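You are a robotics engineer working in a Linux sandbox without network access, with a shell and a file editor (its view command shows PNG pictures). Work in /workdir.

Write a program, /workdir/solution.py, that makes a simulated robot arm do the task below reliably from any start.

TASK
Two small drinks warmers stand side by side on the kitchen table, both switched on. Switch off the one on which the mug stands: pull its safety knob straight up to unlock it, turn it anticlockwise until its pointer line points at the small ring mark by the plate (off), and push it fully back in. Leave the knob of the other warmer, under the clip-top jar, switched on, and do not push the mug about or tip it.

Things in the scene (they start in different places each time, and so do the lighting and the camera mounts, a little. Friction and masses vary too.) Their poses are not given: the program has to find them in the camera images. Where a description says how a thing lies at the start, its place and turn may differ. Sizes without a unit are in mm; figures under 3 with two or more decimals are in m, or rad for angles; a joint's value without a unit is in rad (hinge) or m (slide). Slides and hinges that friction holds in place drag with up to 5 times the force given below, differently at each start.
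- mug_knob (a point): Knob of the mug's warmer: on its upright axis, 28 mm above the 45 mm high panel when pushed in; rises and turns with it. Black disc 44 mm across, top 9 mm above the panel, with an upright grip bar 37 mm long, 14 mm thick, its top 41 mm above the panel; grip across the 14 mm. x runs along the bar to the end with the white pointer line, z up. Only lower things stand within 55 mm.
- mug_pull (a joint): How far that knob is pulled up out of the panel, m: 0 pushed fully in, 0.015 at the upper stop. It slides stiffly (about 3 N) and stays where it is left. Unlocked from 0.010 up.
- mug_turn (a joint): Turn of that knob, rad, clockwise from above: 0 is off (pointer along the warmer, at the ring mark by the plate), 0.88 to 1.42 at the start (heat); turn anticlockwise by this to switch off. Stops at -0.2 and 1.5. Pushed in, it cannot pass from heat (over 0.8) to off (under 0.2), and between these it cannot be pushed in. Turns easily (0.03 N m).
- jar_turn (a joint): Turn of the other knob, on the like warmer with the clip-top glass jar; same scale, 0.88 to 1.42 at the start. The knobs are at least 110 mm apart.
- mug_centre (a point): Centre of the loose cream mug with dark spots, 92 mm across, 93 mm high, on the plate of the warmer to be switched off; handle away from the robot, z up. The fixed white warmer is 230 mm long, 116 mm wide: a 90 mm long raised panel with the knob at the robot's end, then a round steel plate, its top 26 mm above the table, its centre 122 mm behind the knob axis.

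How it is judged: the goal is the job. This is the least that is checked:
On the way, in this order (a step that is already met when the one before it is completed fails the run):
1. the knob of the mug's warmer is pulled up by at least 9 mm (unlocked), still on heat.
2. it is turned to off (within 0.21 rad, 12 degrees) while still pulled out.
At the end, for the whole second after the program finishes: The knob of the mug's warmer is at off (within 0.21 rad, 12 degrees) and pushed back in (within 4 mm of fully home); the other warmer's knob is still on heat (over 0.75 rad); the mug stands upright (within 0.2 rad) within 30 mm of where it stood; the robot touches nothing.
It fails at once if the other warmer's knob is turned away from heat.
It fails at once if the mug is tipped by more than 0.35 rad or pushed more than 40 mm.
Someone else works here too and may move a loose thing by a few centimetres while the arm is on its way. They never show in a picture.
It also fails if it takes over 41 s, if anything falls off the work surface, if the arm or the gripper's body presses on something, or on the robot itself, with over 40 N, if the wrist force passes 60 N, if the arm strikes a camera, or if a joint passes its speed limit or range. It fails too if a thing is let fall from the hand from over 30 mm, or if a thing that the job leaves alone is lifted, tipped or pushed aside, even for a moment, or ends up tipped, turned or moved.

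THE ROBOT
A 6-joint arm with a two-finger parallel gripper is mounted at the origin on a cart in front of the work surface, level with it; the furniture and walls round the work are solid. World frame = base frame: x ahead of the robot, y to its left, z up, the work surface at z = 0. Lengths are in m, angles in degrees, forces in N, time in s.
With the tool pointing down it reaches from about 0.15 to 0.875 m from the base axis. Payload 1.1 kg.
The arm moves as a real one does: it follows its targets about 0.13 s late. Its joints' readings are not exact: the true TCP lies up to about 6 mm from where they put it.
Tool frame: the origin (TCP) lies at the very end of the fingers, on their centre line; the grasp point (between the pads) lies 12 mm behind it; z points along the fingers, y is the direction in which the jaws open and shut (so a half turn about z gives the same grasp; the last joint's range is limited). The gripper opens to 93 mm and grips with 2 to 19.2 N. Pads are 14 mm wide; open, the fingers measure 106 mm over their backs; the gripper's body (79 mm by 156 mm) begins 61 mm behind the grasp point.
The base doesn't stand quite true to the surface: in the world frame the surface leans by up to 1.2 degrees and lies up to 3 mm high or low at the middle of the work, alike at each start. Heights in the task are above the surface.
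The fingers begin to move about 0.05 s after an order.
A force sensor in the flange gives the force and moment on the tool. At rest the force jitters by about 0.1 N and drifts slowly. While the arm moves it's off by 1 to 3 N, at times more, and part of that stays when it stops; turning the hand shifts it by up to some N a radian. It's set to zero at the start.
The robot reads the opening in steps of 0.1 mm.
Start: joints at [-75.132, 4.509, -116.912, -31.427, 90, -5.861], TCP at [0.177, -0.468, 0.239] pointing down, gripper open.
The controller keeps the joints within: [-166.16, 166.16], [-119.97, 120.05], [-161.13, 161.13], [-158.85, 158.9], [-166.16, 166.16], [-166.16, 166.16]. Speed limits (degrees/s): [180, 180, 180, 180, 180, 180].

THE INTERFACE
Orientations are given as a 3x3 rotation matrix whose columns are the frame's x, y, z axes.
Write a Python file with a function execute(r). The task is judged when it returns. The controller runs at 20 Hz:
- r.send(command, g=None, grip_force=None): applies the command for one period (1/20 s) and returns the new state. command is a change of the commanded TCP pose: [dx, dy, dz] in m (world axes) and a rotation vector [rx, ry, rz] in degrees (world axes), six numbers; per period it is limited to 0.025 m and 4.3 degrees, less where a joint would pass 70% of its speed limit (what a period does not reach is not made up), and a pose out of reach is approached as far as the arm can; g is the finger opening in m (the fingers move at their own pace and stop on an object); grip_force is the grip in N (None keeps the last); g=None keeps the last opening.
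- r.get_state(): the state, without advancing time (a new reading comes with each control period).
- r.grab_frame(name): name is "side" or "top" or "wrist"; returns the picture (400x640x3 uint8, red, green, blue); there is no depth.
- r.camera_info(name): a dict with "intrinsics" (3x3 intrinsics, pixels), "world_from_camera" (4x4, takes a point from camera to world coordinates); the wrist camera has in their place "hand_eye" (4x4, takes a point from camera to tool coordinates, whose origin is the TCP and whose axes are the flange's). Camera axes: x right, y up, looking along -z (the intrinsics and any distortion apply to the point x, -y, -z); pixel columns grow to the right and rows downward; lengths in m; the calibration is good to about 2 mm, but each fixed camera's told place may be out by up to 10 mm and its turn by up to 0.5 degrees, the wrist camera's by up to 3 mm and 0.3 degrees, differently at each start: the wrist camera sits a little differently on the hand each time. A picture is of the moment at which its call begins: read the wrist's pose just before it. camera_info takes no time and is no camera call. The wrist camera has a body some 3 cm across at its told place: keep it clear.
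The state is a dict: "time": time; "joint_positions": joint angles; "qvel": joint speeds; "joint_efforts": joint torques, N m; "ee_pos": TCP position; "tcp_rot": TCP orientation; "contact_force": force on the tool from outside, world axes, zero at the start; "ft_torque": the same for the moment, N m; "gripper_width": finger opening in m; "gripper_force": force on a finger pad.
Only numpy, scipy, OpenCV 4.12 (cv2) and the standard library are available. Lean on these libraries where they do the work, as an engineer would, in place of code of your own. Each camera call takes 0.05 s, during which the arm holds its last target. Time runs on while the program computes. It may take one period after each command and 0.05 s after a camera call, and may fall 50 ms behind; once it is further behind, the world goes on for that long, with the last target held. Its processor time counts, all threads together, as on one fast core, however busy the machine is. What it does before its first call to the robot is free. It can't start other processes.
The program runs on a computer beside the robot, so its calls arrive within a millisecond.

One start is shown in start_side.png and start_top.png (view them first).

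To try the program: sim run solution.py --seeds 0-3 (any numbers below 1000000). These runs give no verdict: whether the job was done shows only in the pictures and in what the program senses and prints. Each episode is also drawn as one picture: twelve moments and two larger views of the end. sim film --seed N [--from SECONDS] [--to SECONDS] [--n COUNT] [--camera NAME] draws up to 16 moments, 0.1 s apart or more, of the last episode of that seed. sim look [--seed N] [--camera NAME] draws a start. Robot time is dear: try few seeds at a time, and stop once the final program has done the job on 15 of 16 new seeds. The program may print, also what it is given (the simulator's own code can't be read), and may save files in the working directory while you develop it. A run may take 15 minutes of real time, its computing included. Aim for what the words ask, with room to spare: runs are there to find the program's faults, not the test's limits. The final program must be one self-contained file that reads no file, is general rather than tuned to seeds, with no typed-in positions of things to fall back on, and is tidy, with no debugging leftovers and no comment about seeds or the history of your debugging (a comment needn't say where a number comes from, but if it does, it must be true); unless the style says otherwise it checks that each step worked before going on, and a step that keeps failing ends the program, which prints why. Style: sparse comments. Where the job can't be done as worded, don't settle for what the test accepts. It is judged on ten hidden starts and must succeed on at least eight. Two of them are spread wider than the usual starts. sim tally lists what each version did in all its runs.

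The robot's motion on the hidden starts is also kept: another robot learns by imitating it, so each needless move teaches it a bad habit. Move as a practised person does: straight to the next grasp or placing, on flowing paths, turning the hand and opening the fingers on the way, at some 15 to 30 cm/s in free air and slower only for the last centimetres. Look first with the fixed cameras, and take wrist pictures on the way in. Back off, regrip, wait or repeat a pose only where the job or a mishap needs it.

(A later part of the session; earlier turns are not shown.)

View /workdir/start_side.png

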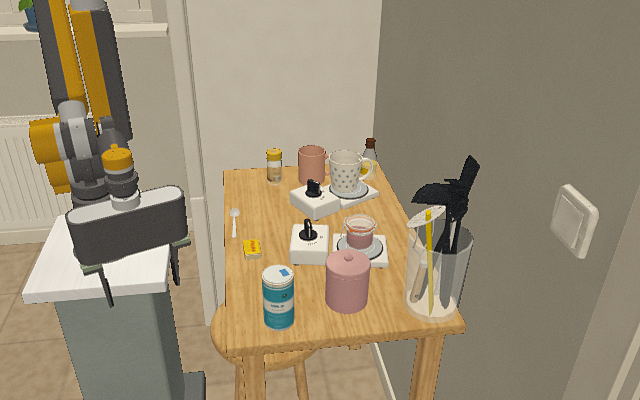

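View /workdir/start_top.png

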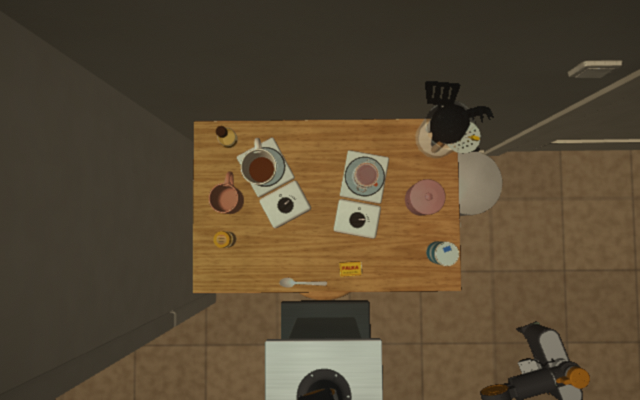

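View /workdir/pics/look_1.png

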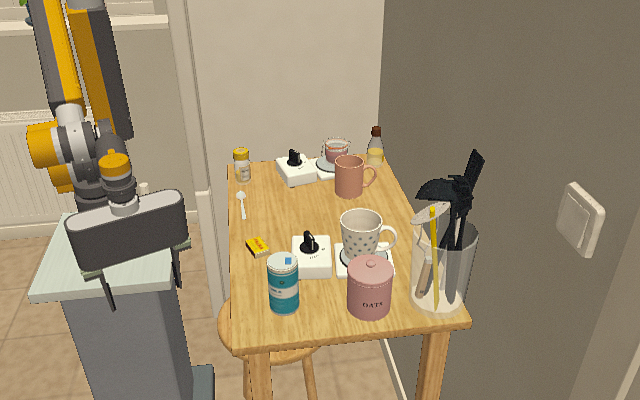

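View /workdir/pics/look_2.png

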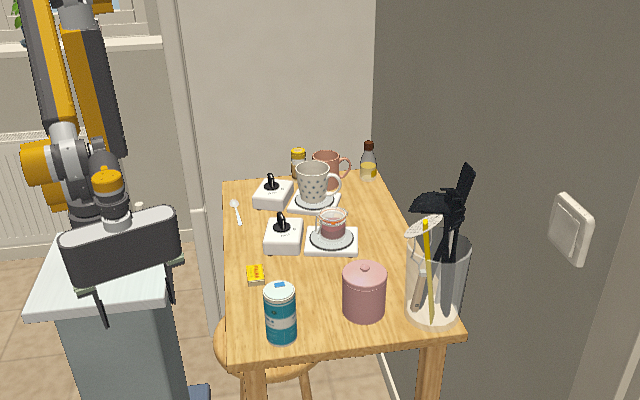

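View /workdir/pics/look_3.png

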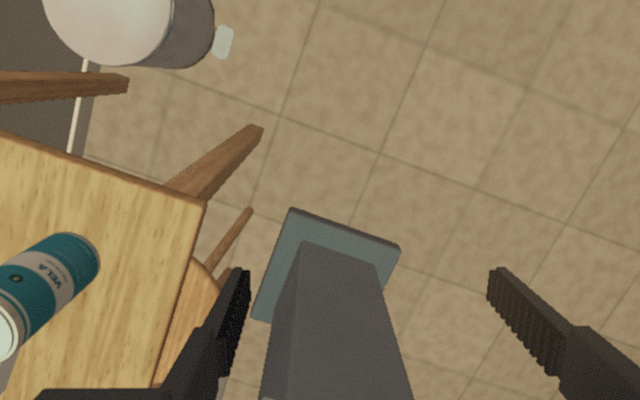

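```bash
cd /workdir; mkdir -p d; for s in $(seq 0 23); do for c in top side; do p=$(sim look --seed $s --camera $c | awk '{print $2}'); mv $p d/${c}_$s.png; done; done
python3 -c "
import cv2,numpy as np
ims=[cv2.resize(cv2.imread(f'd/top_{s}.png')[90:320,160:500],None,fx=1.5,fy=1.5,interpolation=cv2.INTER_CUBIC) for s in range(24)]
for k in range(2): cv2.imwrite(f'm{k}.png',np.vstack([np.hstack(ims[k*12+i*3:k*12+i*3+3]) for i in range(4)]))
"
```

View /workdir/m0.png

View /workdir/m1.png

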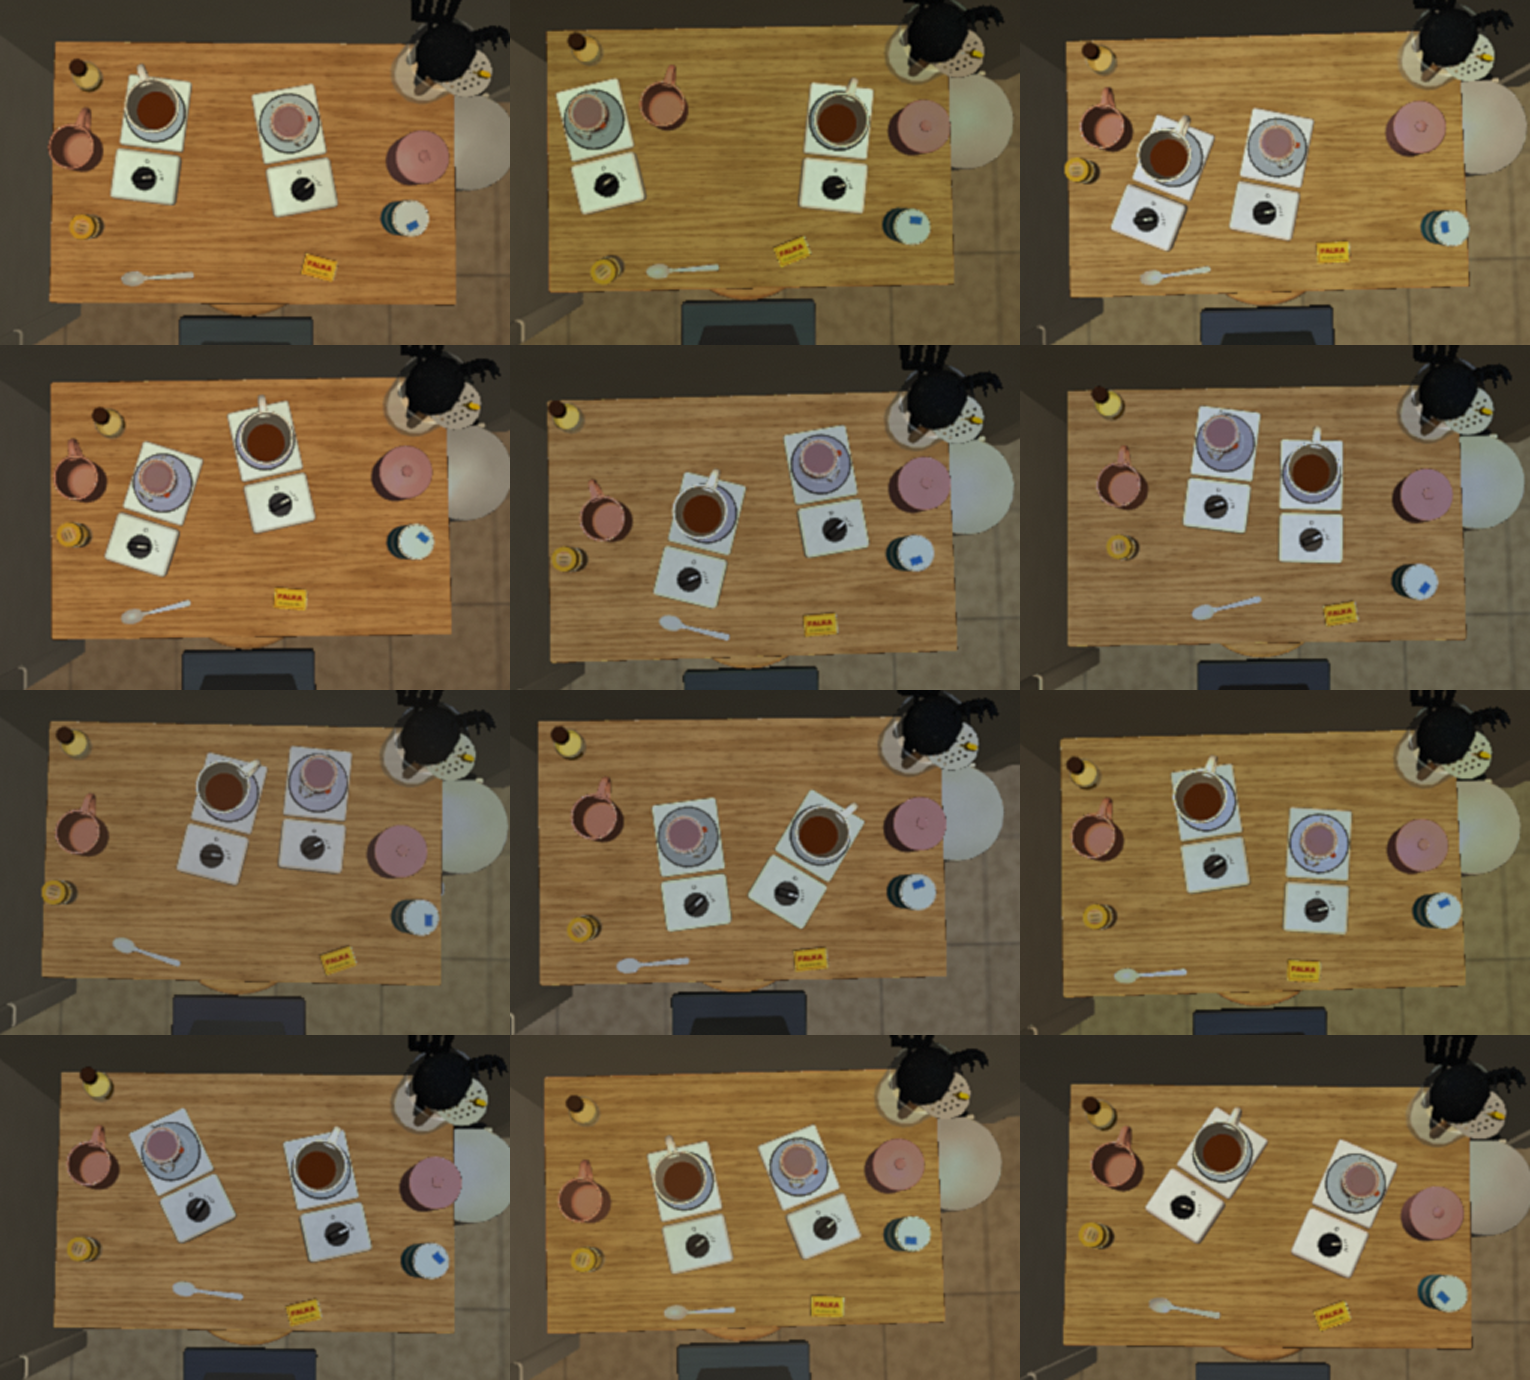

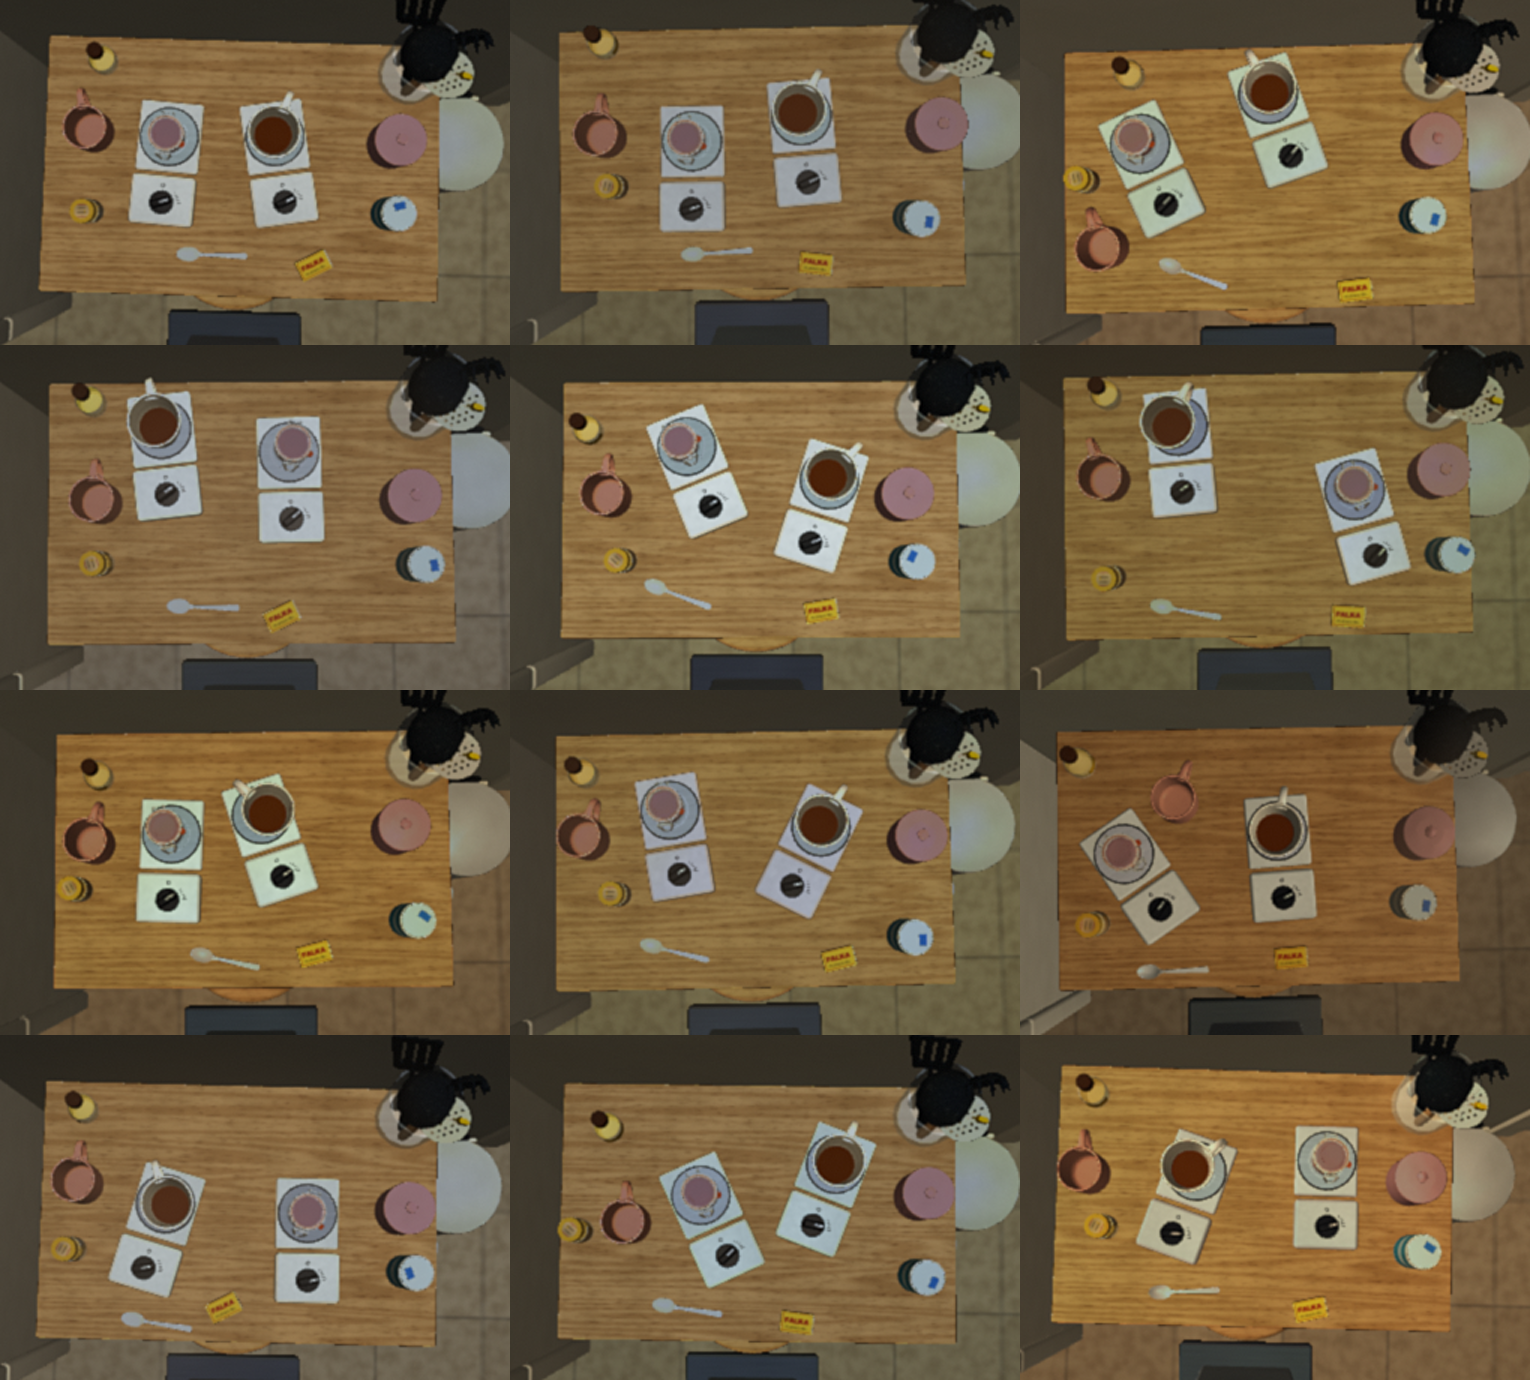

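```bash
cd /workdir; cat > topdet.py <<'E'
import cv2, numpy as np
PANEL_Z=0.045
FLIP=np.diag([1.,-1,-1,1])
def project(K,T,pts):
    M=np.linalg.inv(T@FLIP); c=np.asarray(pts)@M[:3,:3].T+M[:3,3]
    return c[...,:2]/c[...,2:]*K[[0,1],[0,1]]+K[:2,2]
def plan_view(img,K,T,origin,z,res,size):
    M=np.linalg.inv(T@FLIP)[:3]
    G=np.array([[res,0,origin[0]],[0,res,origin[1]],[0,0,z],[0,0,1]])
    return cv2.warpPerspective(img,K@M@G,size,flags=cv2.INTER_LINEAR|cv2.WARP_INVERSE_MAP)
def sample(im,uv):
    uv=np.asarray(uv,np.float32); sh=uv.shape[:-1]
    out=cv2.remap(im,uv.reshape(-1,sh[-1],2),None,cv2.INTER_LINEAR,borderMode=cv2.BORDER_REPLICATE)
    return out.reshape(sh+im.shape[2:])
def disc(r):
    n=int(np.ceil(r)); y,x=np.mgrid[-n:n+1,-n:n+1]; return np.hypot(x,y)
def find(img,K,T):
    res=0.003; org=np.array([0.15,-0.6])
    v=plan_view(img,K,T,org,0.05,res,(250,400)).astype(np.float32)
    white=v.min(2)
    d=disc(0.042/res)*res
    core=(d<0.018).astype(np.float32); ring=((d>0.028)&(d<0.041)).astype(np.float32)
    inner=cv2.filter2D(v.max(2),-1,core/core.sum())
    m=cv2.filter2D(white,-1,ring/ring.sum()); sd=np.sqrt(np.maximum(cv2.filter2D(white**2,-1,ring/ring.sum())-m*m,0))
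    score=(m-sd-inner)/(m+20)
    out=[]
    for k in range(3):
        _,s,_,(u,w)=cv2.minMaxLoc(score); cv2.circle(score,(u,w),25,-9,-1)
        c=np.array([u,w],float); level=m[w,u]
        yaws=np.radians(np.arange(-75,75.1,1))
        e=np.stack([np.cos(yaws),np.sin(yaws)],1)[:,None]; n=e[...,::-1]*[-1,1]
        along=np.r_[np.linspace(-.04,.04,12),np.linspace(.055,.175,12)][None,:,None]; across=np.linspace(-.05,.05,12)[None,:,None]
        f=lambda a,b: np.minimum(sample(white,c+(a*e+b*n)/res),level).sum(1)
        fit=f(along,.052)+f(along,-.052)-f(along,.064)-f(along,-.064)+f(-.039,across)-f(-.051,across)
        yaw=yaws[np.argmax(fit)]
        xy=org+c*res
        g=np.mgrid[-.04:.041:.004,-.04:.041:.004].transpose(1,2,0)+xy+.122*np.array([np.cos(yaw),np.sin(yaw)])
        p=sample(img,project(K,T,np.dstack([g,np.full(g.shape[:2],.08)]))).astype(np.float32)
        dark=cv2.blur(p[...,1:].mean(2),(7,7))[3:-3,3:-3].min()/level
        out.append((s,xy,np.degrees(yaw),dark))
    return out
if __name__=='__main__':
    import pickle,glob
    d=pickle.load(open(glob.glob('probe_*.pkl')[0],'rb')); K=d['top_i']['intrinsics'];T=d['top_i']['world_from_camera']
    for s in range(24):
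        o=find(cv2.imread(f'd/top_{s}.png')[...,::-1].copy(),K,T)
        print(s,' | '.join('%.2f %.3f %.3f %4.0f d%.2f'%(a,*b,c,e) for a,b,c,e in o))
E
python3 topdet.py
```

```text
0 0.69 0.513 0.186   -9 d0.11 | 0.69 0.495 -0.093   11 d0.50 | 0.16 0.771 -0.444   13 d1.23
1 0.73 0.498 -0.132   -5 d0.10 | 0.72 0.501 0.270   11 d0.46 | 0.10 0.807 -0.411   14 d1.29
2 0.69 0.453 0.009  -11 d0.51 | 0.65 0.441 0.216  -22 d0.11 | 0.10 0.801 -0.411   14 d1.20
3 0.62 0.549 -0.054   13 d0.11 | 0.61 0.474 0.192  -19 d0.50 | 0.15 0.792 -0.423   10 d1.20
4 0.65 0.501 -0.132   11 d0.57 | 0.64 0.414 0.120  -13 d0.11 | 0.13 0.183 -0.549   18 d1.14
5 0.62 0.543 0.093   -8 d0.53 | 0.59 0.486 -0.075    0 d0.10 | 0.13 0.210 -0.534  -57 d1.05
6 0.56 0.552 -0.114   -4 d0.56 | 0.55 0.537 0.066  -15 d0.19 | 0.12 0.780 -0.417   10 d1.13
7 0.61 0.450 0.111    7 d0.53 | 0.61 0.468 -0.048  -30 d0.11 | 0.13 0.213 -0.528    0 d1.14
8 0.60 0.441 -0.084   -2 d0.57 | 0.60 0.516 0.096    8 d0.12 | 0.12 0.786 -0.405   15 d1.26
9 0.62 0.519 0.093   24 d0.60 | 0.62 0.477 -0.153   13 d0.12 | 0.14 0.195 -0.546   39 d1.13
10 0.60 0.489 -0.117   24 d0.52 | 0.58 0.456 0.111   11 d0.18 | 0.14 0.792 -0.387   13 d1.25
11 0.73 0.459 -0.108  -22 d0.46 | 0.72 0.525 0.150  -34 d0.10 | 0.15 0.759 -0.432   13 d1.22
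12 0.65 0.471 0.156   -7 d0.52 | 0.63 0.474 -0.063    9 d0.10 | 0.12 0.186 -0.510  -25 d1.08
13 0.56 0.507 -0.087    6 d0.17 | 0.55 0.462 0.120   -1 d0.57 | 0.12 0.807 -0.432   10 d1.17
14 0.66 0.468 0.183   23 d0.53 | 0.66 0.552 -0.036   19 d0.12 | 0.15 0.783 -0.420   15 d1.27
15 0.56 0.564 0.147    5 d0.17 | 0.53 0.522 -0.075    2 d0.52 | 0.11 0.792 -0.435    9 d1.14
16 0.70 0.543 0.087   22 d0.50 | 0.68 0.480 -0.090  -18 d0.10 | 0.14 0.210 -0.540  -58 d1.14
17 0.60 0.570 0.153    6 d0.16 | 0.60 0.456 -0.186   17 d0.52 | 0.04 0.804 -0.432    9 d1.20
18 0.69 0.459 0.144   -3 d0.47 | 0.69 0.498 -0.057   18 d0.10 | 0.15 0.783 -0.423   12 d1.25
19 0.60 0.483 -0.060  -26 d0.13 | 0.59 0.504 0.141    9 d0.56 | 0.12 0.210 -0.531   46 d1.16
20 0.67 0.441 0.192   34 d0.53 | 0.67 0.462 -0.024    4 d0.12 | 0.02 0.150 -0.537    1 d0.73
21 0.62 0.396 -0.102   -1 d0.53 | 0.56 0.417 0.183  -18 d0.20 | 0.09 0.747 -0.408   10 d1.17
22 0.62 0.492 -0.096  -20 d0.11 | 0.61 0.438 0.057   24 d0.55 | 0.10 0.750 -0.423   11 d1.23
23 0.66 0.492 -0.102    1 d0.60 | 0.64 0.477 0.171  -20 d0.14 | 0.14 0.774 -0.402  -67 d1.20
```

```bash
cd /workdir; cat > probe2.py <<'E'
import numpy as np, cv2, pickle, time, sys
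sys.path.insert(0,'/workdir')
from scipy.spatial.transform import Rotation as Ro
from topdet import find
def down(y): c,s=np.cos(y),np.sin(y); return np.array([[c,s,0],[s,-c,0],[0,0,-1.]])
def execute(r):
    s=r.get_state(); ci=r.camera_info('top'); log=[]
    wi=r.camera_info('wrist')
    log.append((s,r.grab_frame('wrist')))
    o=find(r.grab_frame('top'),ci['intrinsics'],ci['world_from_camera'])[:2]; print(o)
    _,xy,yaw,_=min(o,key=lambda a:a[3])
    s=r.get_state(); print(s['time'])
    cur=[s['ee_pos'].copy(),s['tcp_rot'].copy()]
    def go(p,R,n,g,every):
        p0,R0=cur; rv=Ro.from_matrix(R@R0.T).as_rotvec(degrees=True); last=0
        for i in range(1,n+1):
            u=i/n; u=u*u*(3-2*u)
            s=r.send(np.r_[(p-p0)*(u-last),rv*(u-last)],g=g); last=u
            if i%every==0: s=r.get_state(); log.append((s,r.grab_frame('wrist')))
        cur[:]=p,R
    R=down(np.radians(yaw-66))
    go(np.r_[xy,.19],R,56,.05,7)
    go(np.r_[xy,.10],R,20,.05,5)
    go(np.r_[xy,.10],R,8,.05,8)
    print(r.get_state(),cur)
    pickle.dump((wi,o,log),open('fly_%d.pkl'%int(time.time()*1000),'wb'))
E
sim run probe2.py --seeds 0-1; python3 -c "
import pickle,glob,cv2,numpy as np
for k,f in enumerate(sorted(glob.glob('fly_*.pkl'))):
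    wi,o,log=pickle.load(open(f,'rb'))
    print([ (round(s['time'],2),s['ee_pos'].round(3)) for s,_ in log]); print(wi)
    ims=[log[i][1][...,::-1] for i in (6,7,8,10,11,13)]
    cv2.imwrite(f'w{k}.png',np.vstack([np.hstack(ims[i:i+2]) for i in (0,2,4)]))
"
```

View /workdir/w0.png

View /workdir/w1.png

```text
seed 0: ran (6.25 s)
  peaks (forces smoothed over 0.04 s; joint_speed as a share of its limit): {'wrist_N': 1.43, 'joint_speed': 0.35}
  printed:
    [(0.6877484321594238, array([0.513, 0.186]), np.float64(-9.0), np.float32(0.112555906)), (0.6862336993217468, array([ 0.495, -0.093]), np.float64(11.0), np.float32(0.50241023))]
    0.1
    {'time': 4.95, 'joint_positions': array([  14.56946338,   25.21167066, -117.30387106,  -52.53970131,
             89.91553657,   89.57415745]), 'qvel': array([ 0.05101303, -0.15720667,  0.03071486,  0.0451322 ,  0.07254808,
            0.07378299]), 'joint_efforts': array([  1.60171186, -11.76287444,   5.3688296 ,  -1.85527053,
            -0.02451965,   0.07231237]), 'ee_pos': array([0.51319252, 0.1858552 , 0.10063475]), 'tcp_rot': array([[ 2.58739033e-01, -9.65946948e-01,  7.78935981e-04],
           [-9.65946132e-01, -2.58739880e-01, -1.32068921e-03],
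           [ 1.47725751e-03, -4.10696350e-04, -9.99998825e-01]]), 'contact_force': array([ 0.74781798, -0.0300431 , -0.20366937]), 'ft_torque': array([ 0.00798122, -0.01744193,  0.00244598]), 'gripper_force': 0.0, 'gripper_width': 0.050004} [array([0.513, 0.186, 0.1  ]), array([[ 0.25881905, -0.96592583,  0.        ],
           [-0.96592583, -0.25881905,  0.        ],
           [ 0.        ,  0.        , -1.        ]])]
seed 1: ran (6.25 s)
  peaks (forces smoothed over 0.04 s; joint_speed as a share of its limit): {'wrist_N': 0.82, 'joint_speed': 0.17}
  printed:
    [(0.7238001823425293, array([ 0.456, -0.144]), np.float64(-6.000000000000001), np.float32(0.10264006)), (0.7198283076286316, array([0.468, 0.255]), np.float64(10.0), np.float32(0.4570753))]
    0.1
    {'time': 4.95, 'joint_positions': array([ -23.64104562,   18.47122054, -128.69331236,  -57.25183363,
             89.93242436,   48.35488444]), 'qvel': array([-0.1086154 , -0.07168361, -0.00212468,  0.13321889,  0.07614832,
            0.0214147 ]), 'joint_efforts': array([ 1.49020168, -9.32368366,  4.61930343, -1.84116608, -0.06057488,
            0.04429379]), 'ee_pos': array([ 0.45625077, -0.14421995,  0.10066438]), 'tcp_rot': array([[ 3.09082822e-01, -9.51034677e-01,  9.22856733e-04],
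           [-9.51033239e-01, -3.09083996e-01, -1.69144072e-03],
           [ 1.89385903e-03, -3.54872156e-04, -9.99998144e-01]]), 'contact_force': array([-0.16497847,  0.1168121 ,  0.38322296]), 'ft_torque': array([-0.00222669, -0.00377769, -0.00324288]), 'gripper_force': 0.0, 'gripper_width': 0.050004} [array([ 0.456, -0.144,  0.1  ]), array([[ 0.30901699, -0.95105652,  0.        ],
           [-0.95105652, -0.30901699,  0.        ],
           [ 0.        ,  0.        , -1.        ]])]
seed 0 drawn, picture: /workdir/pics/film_3_0.png
seed 1 drawn, picture: /workdir/pics/film_3_1.png
2 run
[(0.0, array([ 0.177, -0.467,  0.238])), (0.45, array([ 0.184, -0.455,  0.237])), (0.85, array([ 0.215, -0.394,  0.233])), (1.25, array([ 0.265, -0.298,  0.226])), (1.65, array([ 0.324, -0.183,  0.218])), (2.05, array([ 0.386, -0.061,  0.209])), (2.45, array([0.443, 0.05 , 0.201])), (2.85, array([0.487, 0.137, 0.195])), (3.25, array([0.511, 0.182, 0.191])), (3.55, array([0.514, 0.186, 0.187])), (3.85, array([0.514, 0.186, 0.161])), (4.15, array([0.513, 0.186, 0.128])), (4.45, array([0.513, 0.186, 0.105])), (4.9, array([0.513, 0.186, 0.101]))]
{'intrinsics': array([[397.38010687,   0.        , 313.20159979],
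       [  0.        , 397.38010687, 201.11636278],
       [  0.        ,   0.        ,   1.        ]]), 'hand_eye': array([[-4.42185073e-04,  9.59385801e-01,  2.82096949e-01,
         7.42512280e-02],
       [ 9.99999881e-01,  3.66002567e-04,  3.22752000e-04,
        -2.36966099e-02],
       [ 2.06395479e-04,  2.82097058e-01, -9.59385849e-01,
        -1.42730283e-01],
       [ 0.00000000e+00,  0.00000000e+00,  0.00000000e+00,
         1.00000000e+00]])}
[(0.0, array([ 0.177, -0.467,  0.238])), (0.45, array([ 0.183, -0.462,  0.237])), (0.85, array([ 0.209, -0.431,  0.233])), (1.25, array([ 0.25 , -0.384,  0.226])), (1.65, array([ 0.299, -0.326,  0.218])), (2.05, array([ 0.351, -0.266,  0.21 ])), (2.45, array([ 0.398, -0.21 ,  0.201])), (2.85, array([ 0.434, -0.168,  0.194])), (3.25, array([ 0.454, -0.146,  0.191])), (3.55, array([ 0.457, -0.145,  0.187])), (3.85, array([ 0.457, -0.145,  0.161])), (4.15, array([ 0.456, -0.145,  0.128])), (4.45, array([ 0.456, -0.144,  0.105])), (4.9, array([ 0.456, -0.144,  0.101]))]
{'intrinsics': array([[397.38010687,   0.        , 313.20159979],
       [  0.        , 397.38010687, 201.11636278],
       [  0.        ,   0.        ,   1.        ]]), 'hand_eye': array([[-4.42185073e-04,  9.59385801e-01,  2.82096949e-01,
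         7.42511413e-02],
       [ 9.99999881e-01,  3.66002567e-04,  3.22752000e-04,
        -2.36956755e-02],
       [ 2.06395479e-04,  2.82097058e-01, -9.59385849e-01,
        -1.42730528e-01],
       [ 0.00000000e+00,  0.00000000e+00,  0.00000000e+00,
         1.00000000e+00]])}
```

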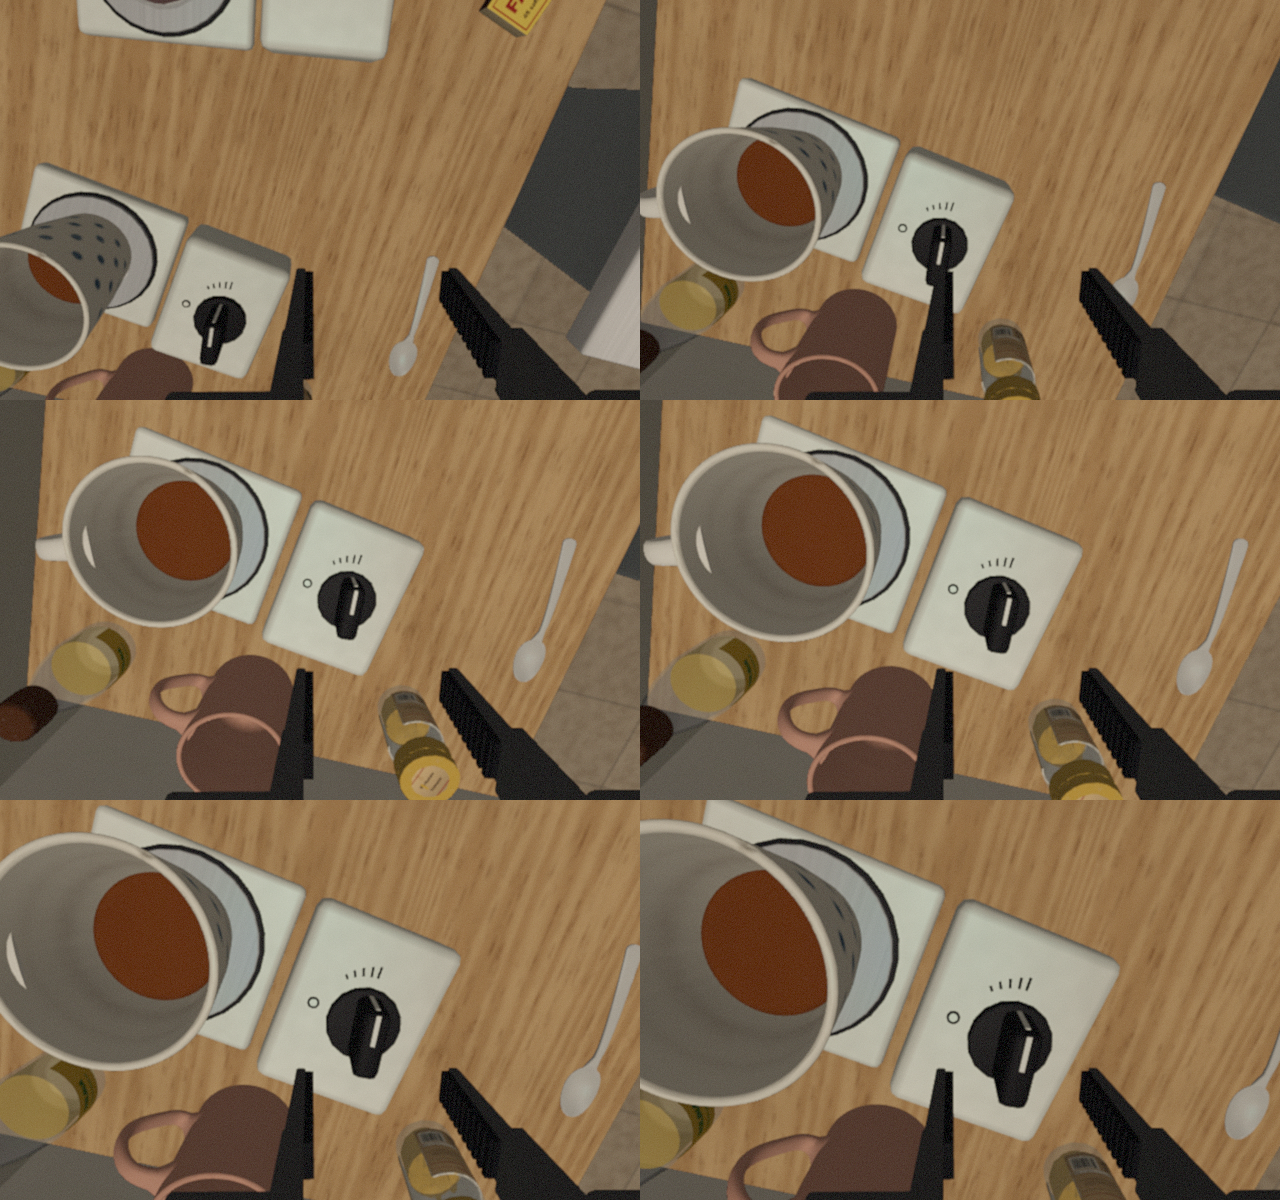

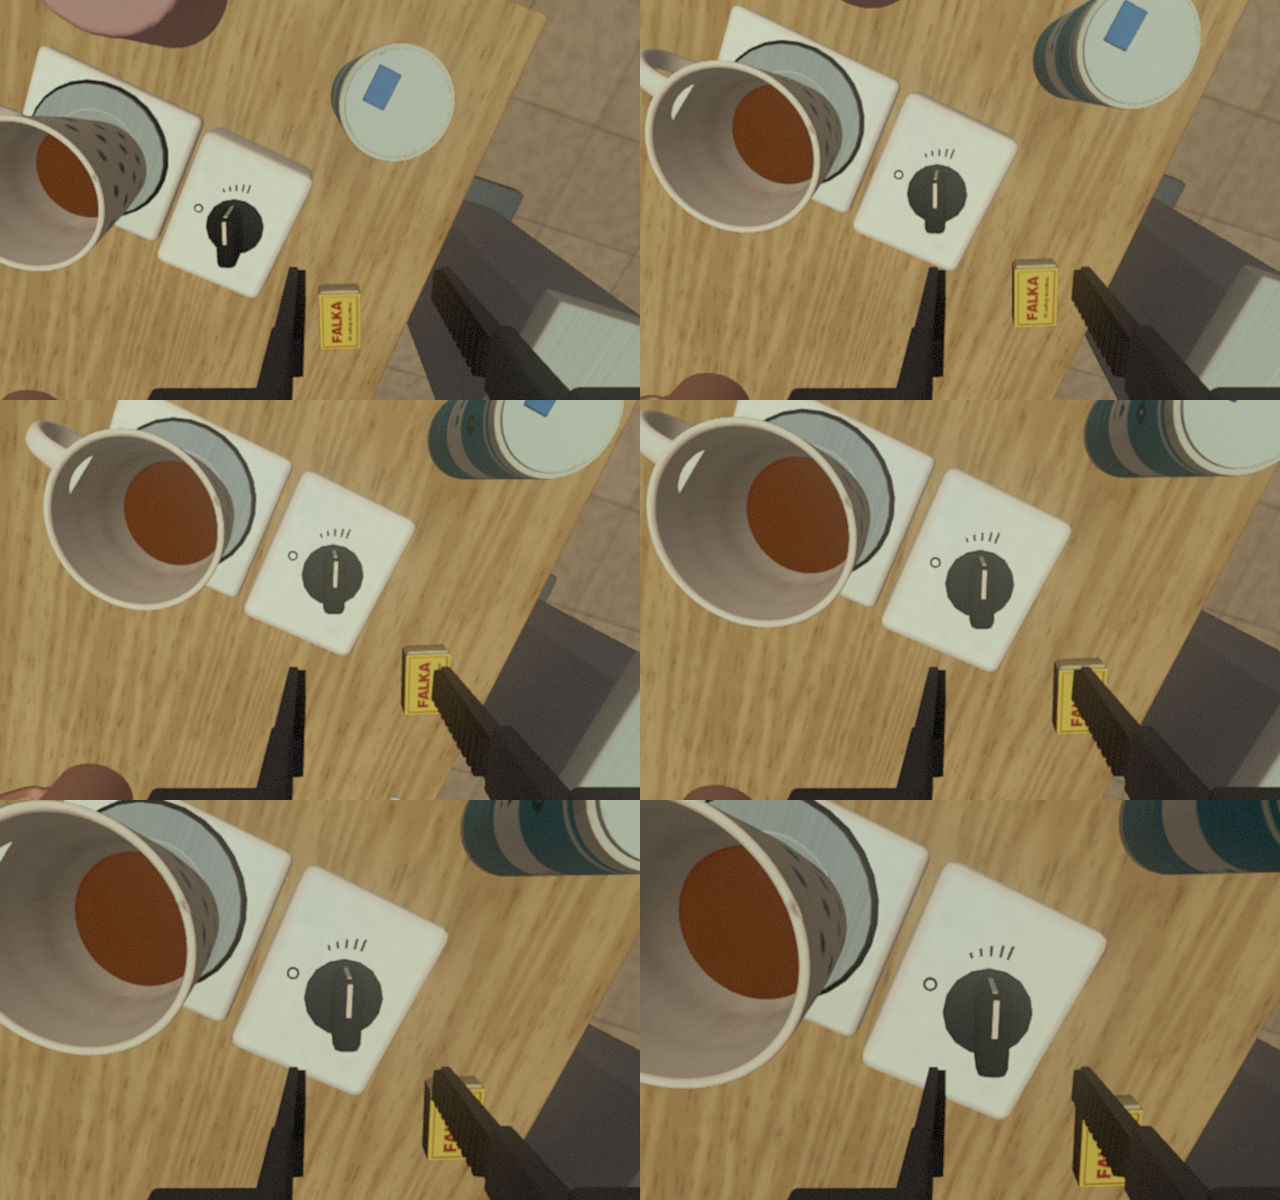

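```bash
cd /workdir; python3 -c "
import pickle,glob,cv2,numpy as np
rows=[]
for k,f in enumerate(sorted(glob.glob('fly_*.pkl'))):
    wi,o,log=pickle.load(open(f,'rb'))
    g=lambda im:(255*(im/255.)**.6).astype('uint8')
    z=lambda im,x,y,w,s: cv2.resize(g(im[y:y+w,x:x+w,::-1]),(480,480),interpolation=cv2.INTER_CUBIC)
    rows.append(np.hstack([z(log[13][1],275,155,160,3),z(log[0][1],170,240,160,3),z(log[0][1],460,240,160,3)]))
cv2.imwrite('z.png',np.vstack(rows))
"
```

View /workdir/z.png

View /workdir/pics/film_3_1.png

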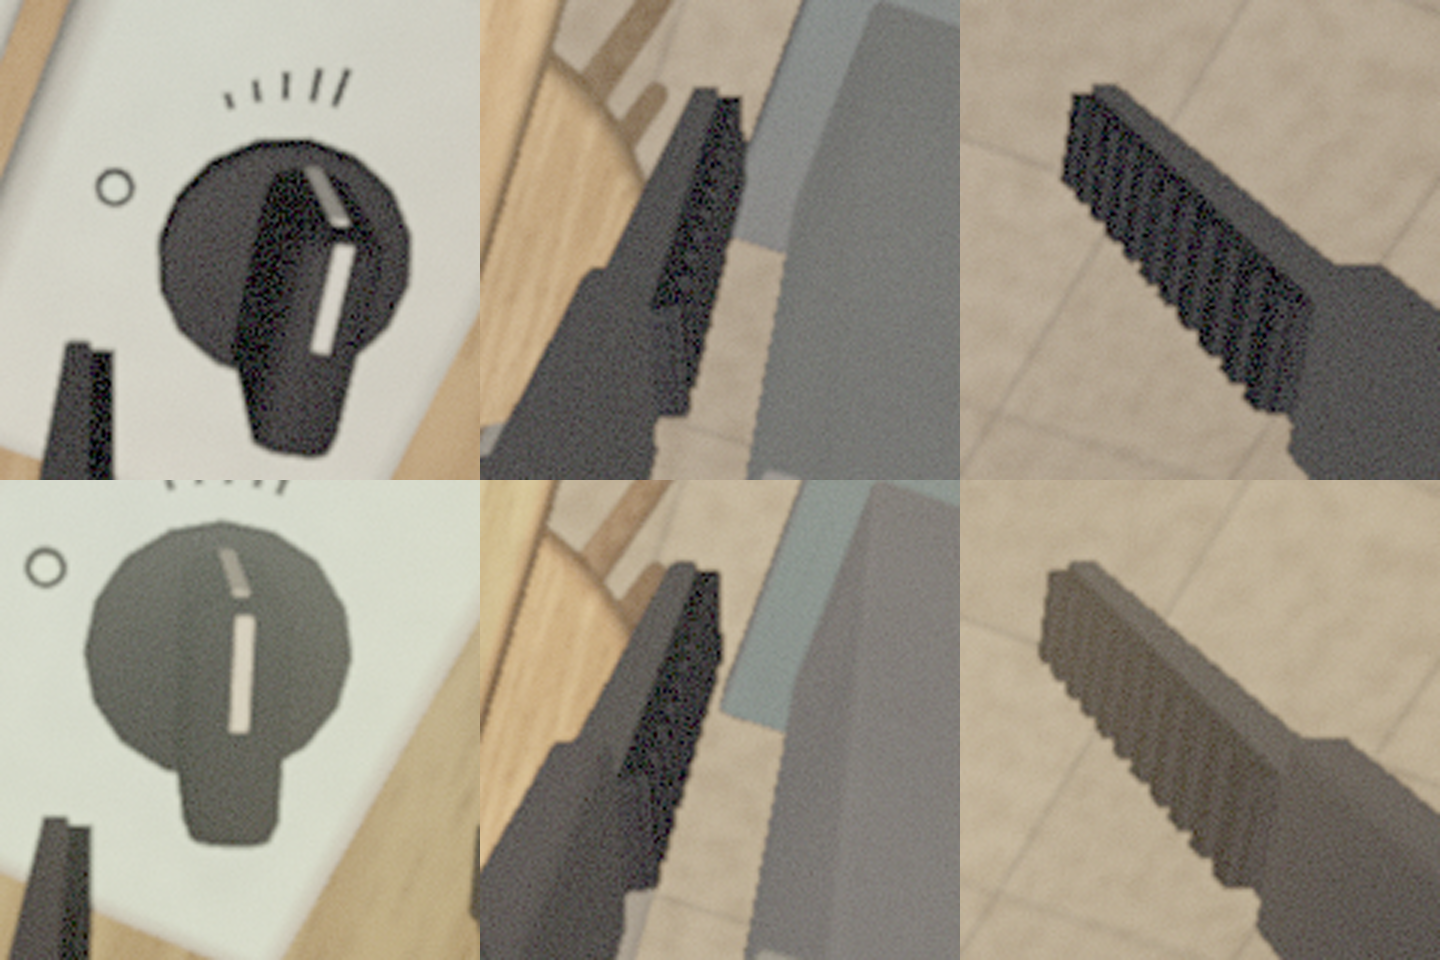

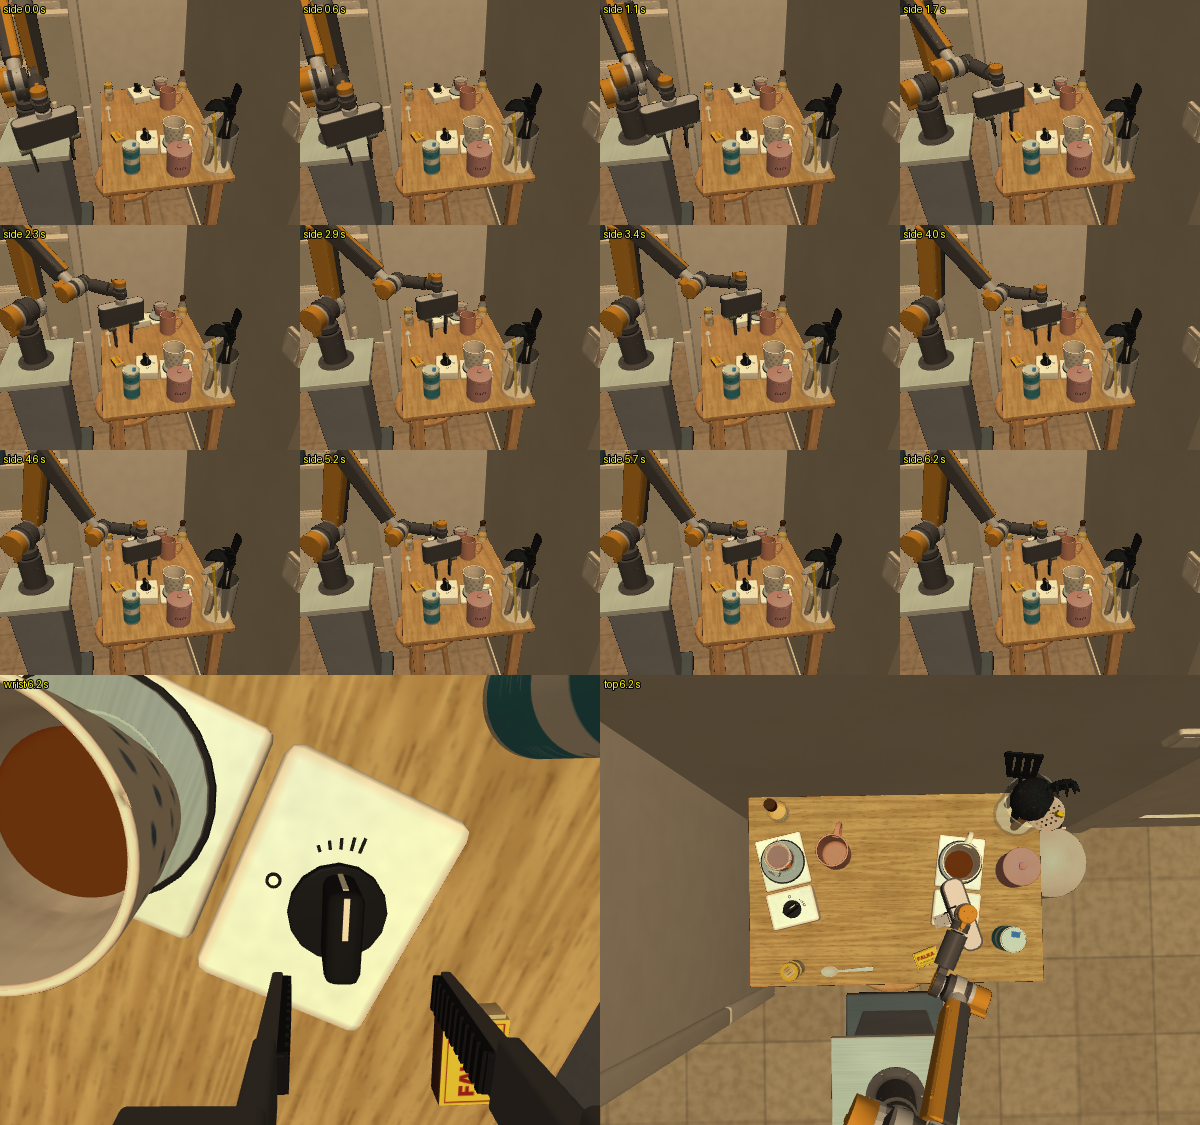

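```bash
cd /workdir; for s in $(seq 0 39); do p=$(sim look --seed $s --camera wrist | awk '{print $2}'); mv $p d/wrist_$s.png; done
cat > fing.py <<'E'
import cv2,numpy as np,pickle,glob
ims=[cv2.imread(f'd/wrist_{s}.png') for s in range(40)]
G=[np.log(cv2.cvtColor(i,cv2.COLOR_BGR2GRAY).astype('f4')+20) for i in ims]
B=[cv2.GaussianBlur(g,(0,0),1)-cv2.GaussianBlur(g,(0,0),3) for g in G]
out=[];sh=[]
for x0,y0 in((215,255),(478,255)):
    t=B[0][y0:y0+55,x0:x0+45]; S=[]
    for b in B:
        m=cv2.matchTemplate(b[y0-20:y0+75,x0-20:x0+65],t,cv2.TM_CCOEFF_NORMED); m=cv2.resize(m,None,fx=9,fy=9,interpolation=cv2.INTER_CUBIC)
        _,v,_,l=cv2.minMaxLoc(m); S.append(((l[0]-4)/9-20,(l[1]-4)/9-20,v))
    S=np.array(S); print(S.mean(0),S.std(0),S.min(0),S.max(0)); D=S[:,:2]-S[:,:2].mean(0); sh.append(D)
    A=np.mean([cv2.warpAffine(i.astype('f4'),np.array([[1,0,-d[0]],[0,1,-d[1]]]),(640,400)) for i,d in zip(ims,D)],0)
    c=cv2.resize(A[y0:y0+80,x0-15:x0+65],None,fx=9,fy=9,interpolation=cv2.INTER_CUBIC); c=255*np.clip(c/160,0,1)**.7
    for k in range(0,80,10):
        cv2.line(c,(k*9+4,0),(k*9+4,720),(0,200,0),1);cv2.line(c,(0,k*9+4),(720,k*9+4),(0,200,0),1)
        cv2.putText(c,str(x0-15+k),(k*9+6,12),0,.4,(0,0,255));cv2.putText(c,str(y0+k),(2,k*9+18),0,.4,(0,0,255))
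    out.append(c); np.save(f'favg{x0}.npy',A)
cv2.imwrite('z.png',np.hstack(out))
print(np.hstack(sh).round(1))
from topdet import project
wi=pickle.load(open(glob.glob('fly_*.pkl')[0],'rb'))[0]
for p in [(.007,-.0465,0),(-.007,-.0465,0),(.007,.0465,0),(-.007,.0465,0),(.007,-.053,0),(.007,.053,0)]: print(p,project(wi['intrinsics'],wi['hand_eye'],np.array(p)))
cv2.imwrite('z2.png',np.vstack([np.hstack([i[240:340,190:560] for i in ims[k:k+4]]) for k in range(0,40,4)]))
E
python3 fing.py
```

View /workdir/z.png

View /workdir/z2.png

```text
[-2.475      -4.31666667  0.75438616] [3.13669909 3.62105895 0.10573757] [-10.44444444 -12.55555556   0.54905969] [3.33333333 1.         1.0001657 ]
[-2.70555556 -3.14444444  0.92730464] [3.43543176 3.61565526 0.02077607] [-10.         -11.33333333   0.88549042] [4.22222222 2.77777778 0.99999994]
[[ 2.6  4.2  2.7  3.1]
 [-5.3  2.1 -5.1  1.9]
 [ 2.   3.6  0.1  4.4]
 [ 0.   0.2  1.6 -0.2]
 [ 1.1 -4.5 -2.6 -5.7]
 [ 2.4 -7.5  1.  -7.2]
 [ 1.9  2.1  5.   1.5]
 [-2.3 -0.  -1.3 -0.4]
 [-2.9  1.2 -2.   2.3]
 [ 3.3 -0.   4.3 -0.3]
 [-4.2  1.6 -7.3  0.8]
 [ 3.4  3.6  0.8  3.9]
 [-1.1 -1.1  1.8 -1.2]
 [ 3.9  0.5  5.8  0.8]
 [ 2.1  2.6  1.7  2.4]
 [-8.  -0.2 -5.   0.3]
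 [-1.1  4.   0.1  4.8]
 [-2.2 -3.8  1.7 -2.4]
 [ 1.   5.3  3.   5.9]
 [-3.6 -0.  -4.4  1.1]
 [ 0.  -0.1  1.6 -0.3]
 [ 0.  -2.9  1.7 -2.5]
 [ 1.9  0.5 -0.5 -0.1]
 [ 0.   3.6  3.6  4. ]
 [-6.  -8.2 -6.7 -8.2]
 [-5.   2.5 -5.2  1.8]
 [-1.1  5.1 -1.7  5.6]
 [ 5.1 -2.2  3.8 -2.6]
 [-3.1 -6.  -4.1 -5.5]
 [ 0.8  4.6  1.9  3.6]
 [ 1.1  1.5 -2.   0.8]
 [ 5.8 -4.7  6.9 -3.5]
 [-1.1 -0.5  0.4  0.4]
 [ 0.  -8.   0.3 -7.6]
 [-3.1  3.8 -3.   3.8]
 [ 2.9  1.6 -1.7  0. ]
 [ 3.8 -3.2  1.3 -4. ]
 [-0.9 -1.2 -4.3 -1.2]
 [ 1.9  3.1  1.9  3.8]
 [ 3.4 -3.5  3.6 -4.1]]
(0.007, -0.0465, 0) [255.23248297 262.9601704 ]
(-0.007, -0.0465, 0) [256.67999082 294.81980171]
(0.007, 0.0465, 0) [492.30011207 262.8853073 ]
(-0.007, 0.0465, 0) [487.89006725 294.75277159]
(0.007, -0.053, 0) [238.66665286 262.96540169]
(0.007, 0.053, 0) [508.87276849 262.88007385]
[ WARN:0@0.735] global loadsave.cpp:1063 imwrite_ Unsupported depth image for selected encoder is fallbacked to CV_8U.
```

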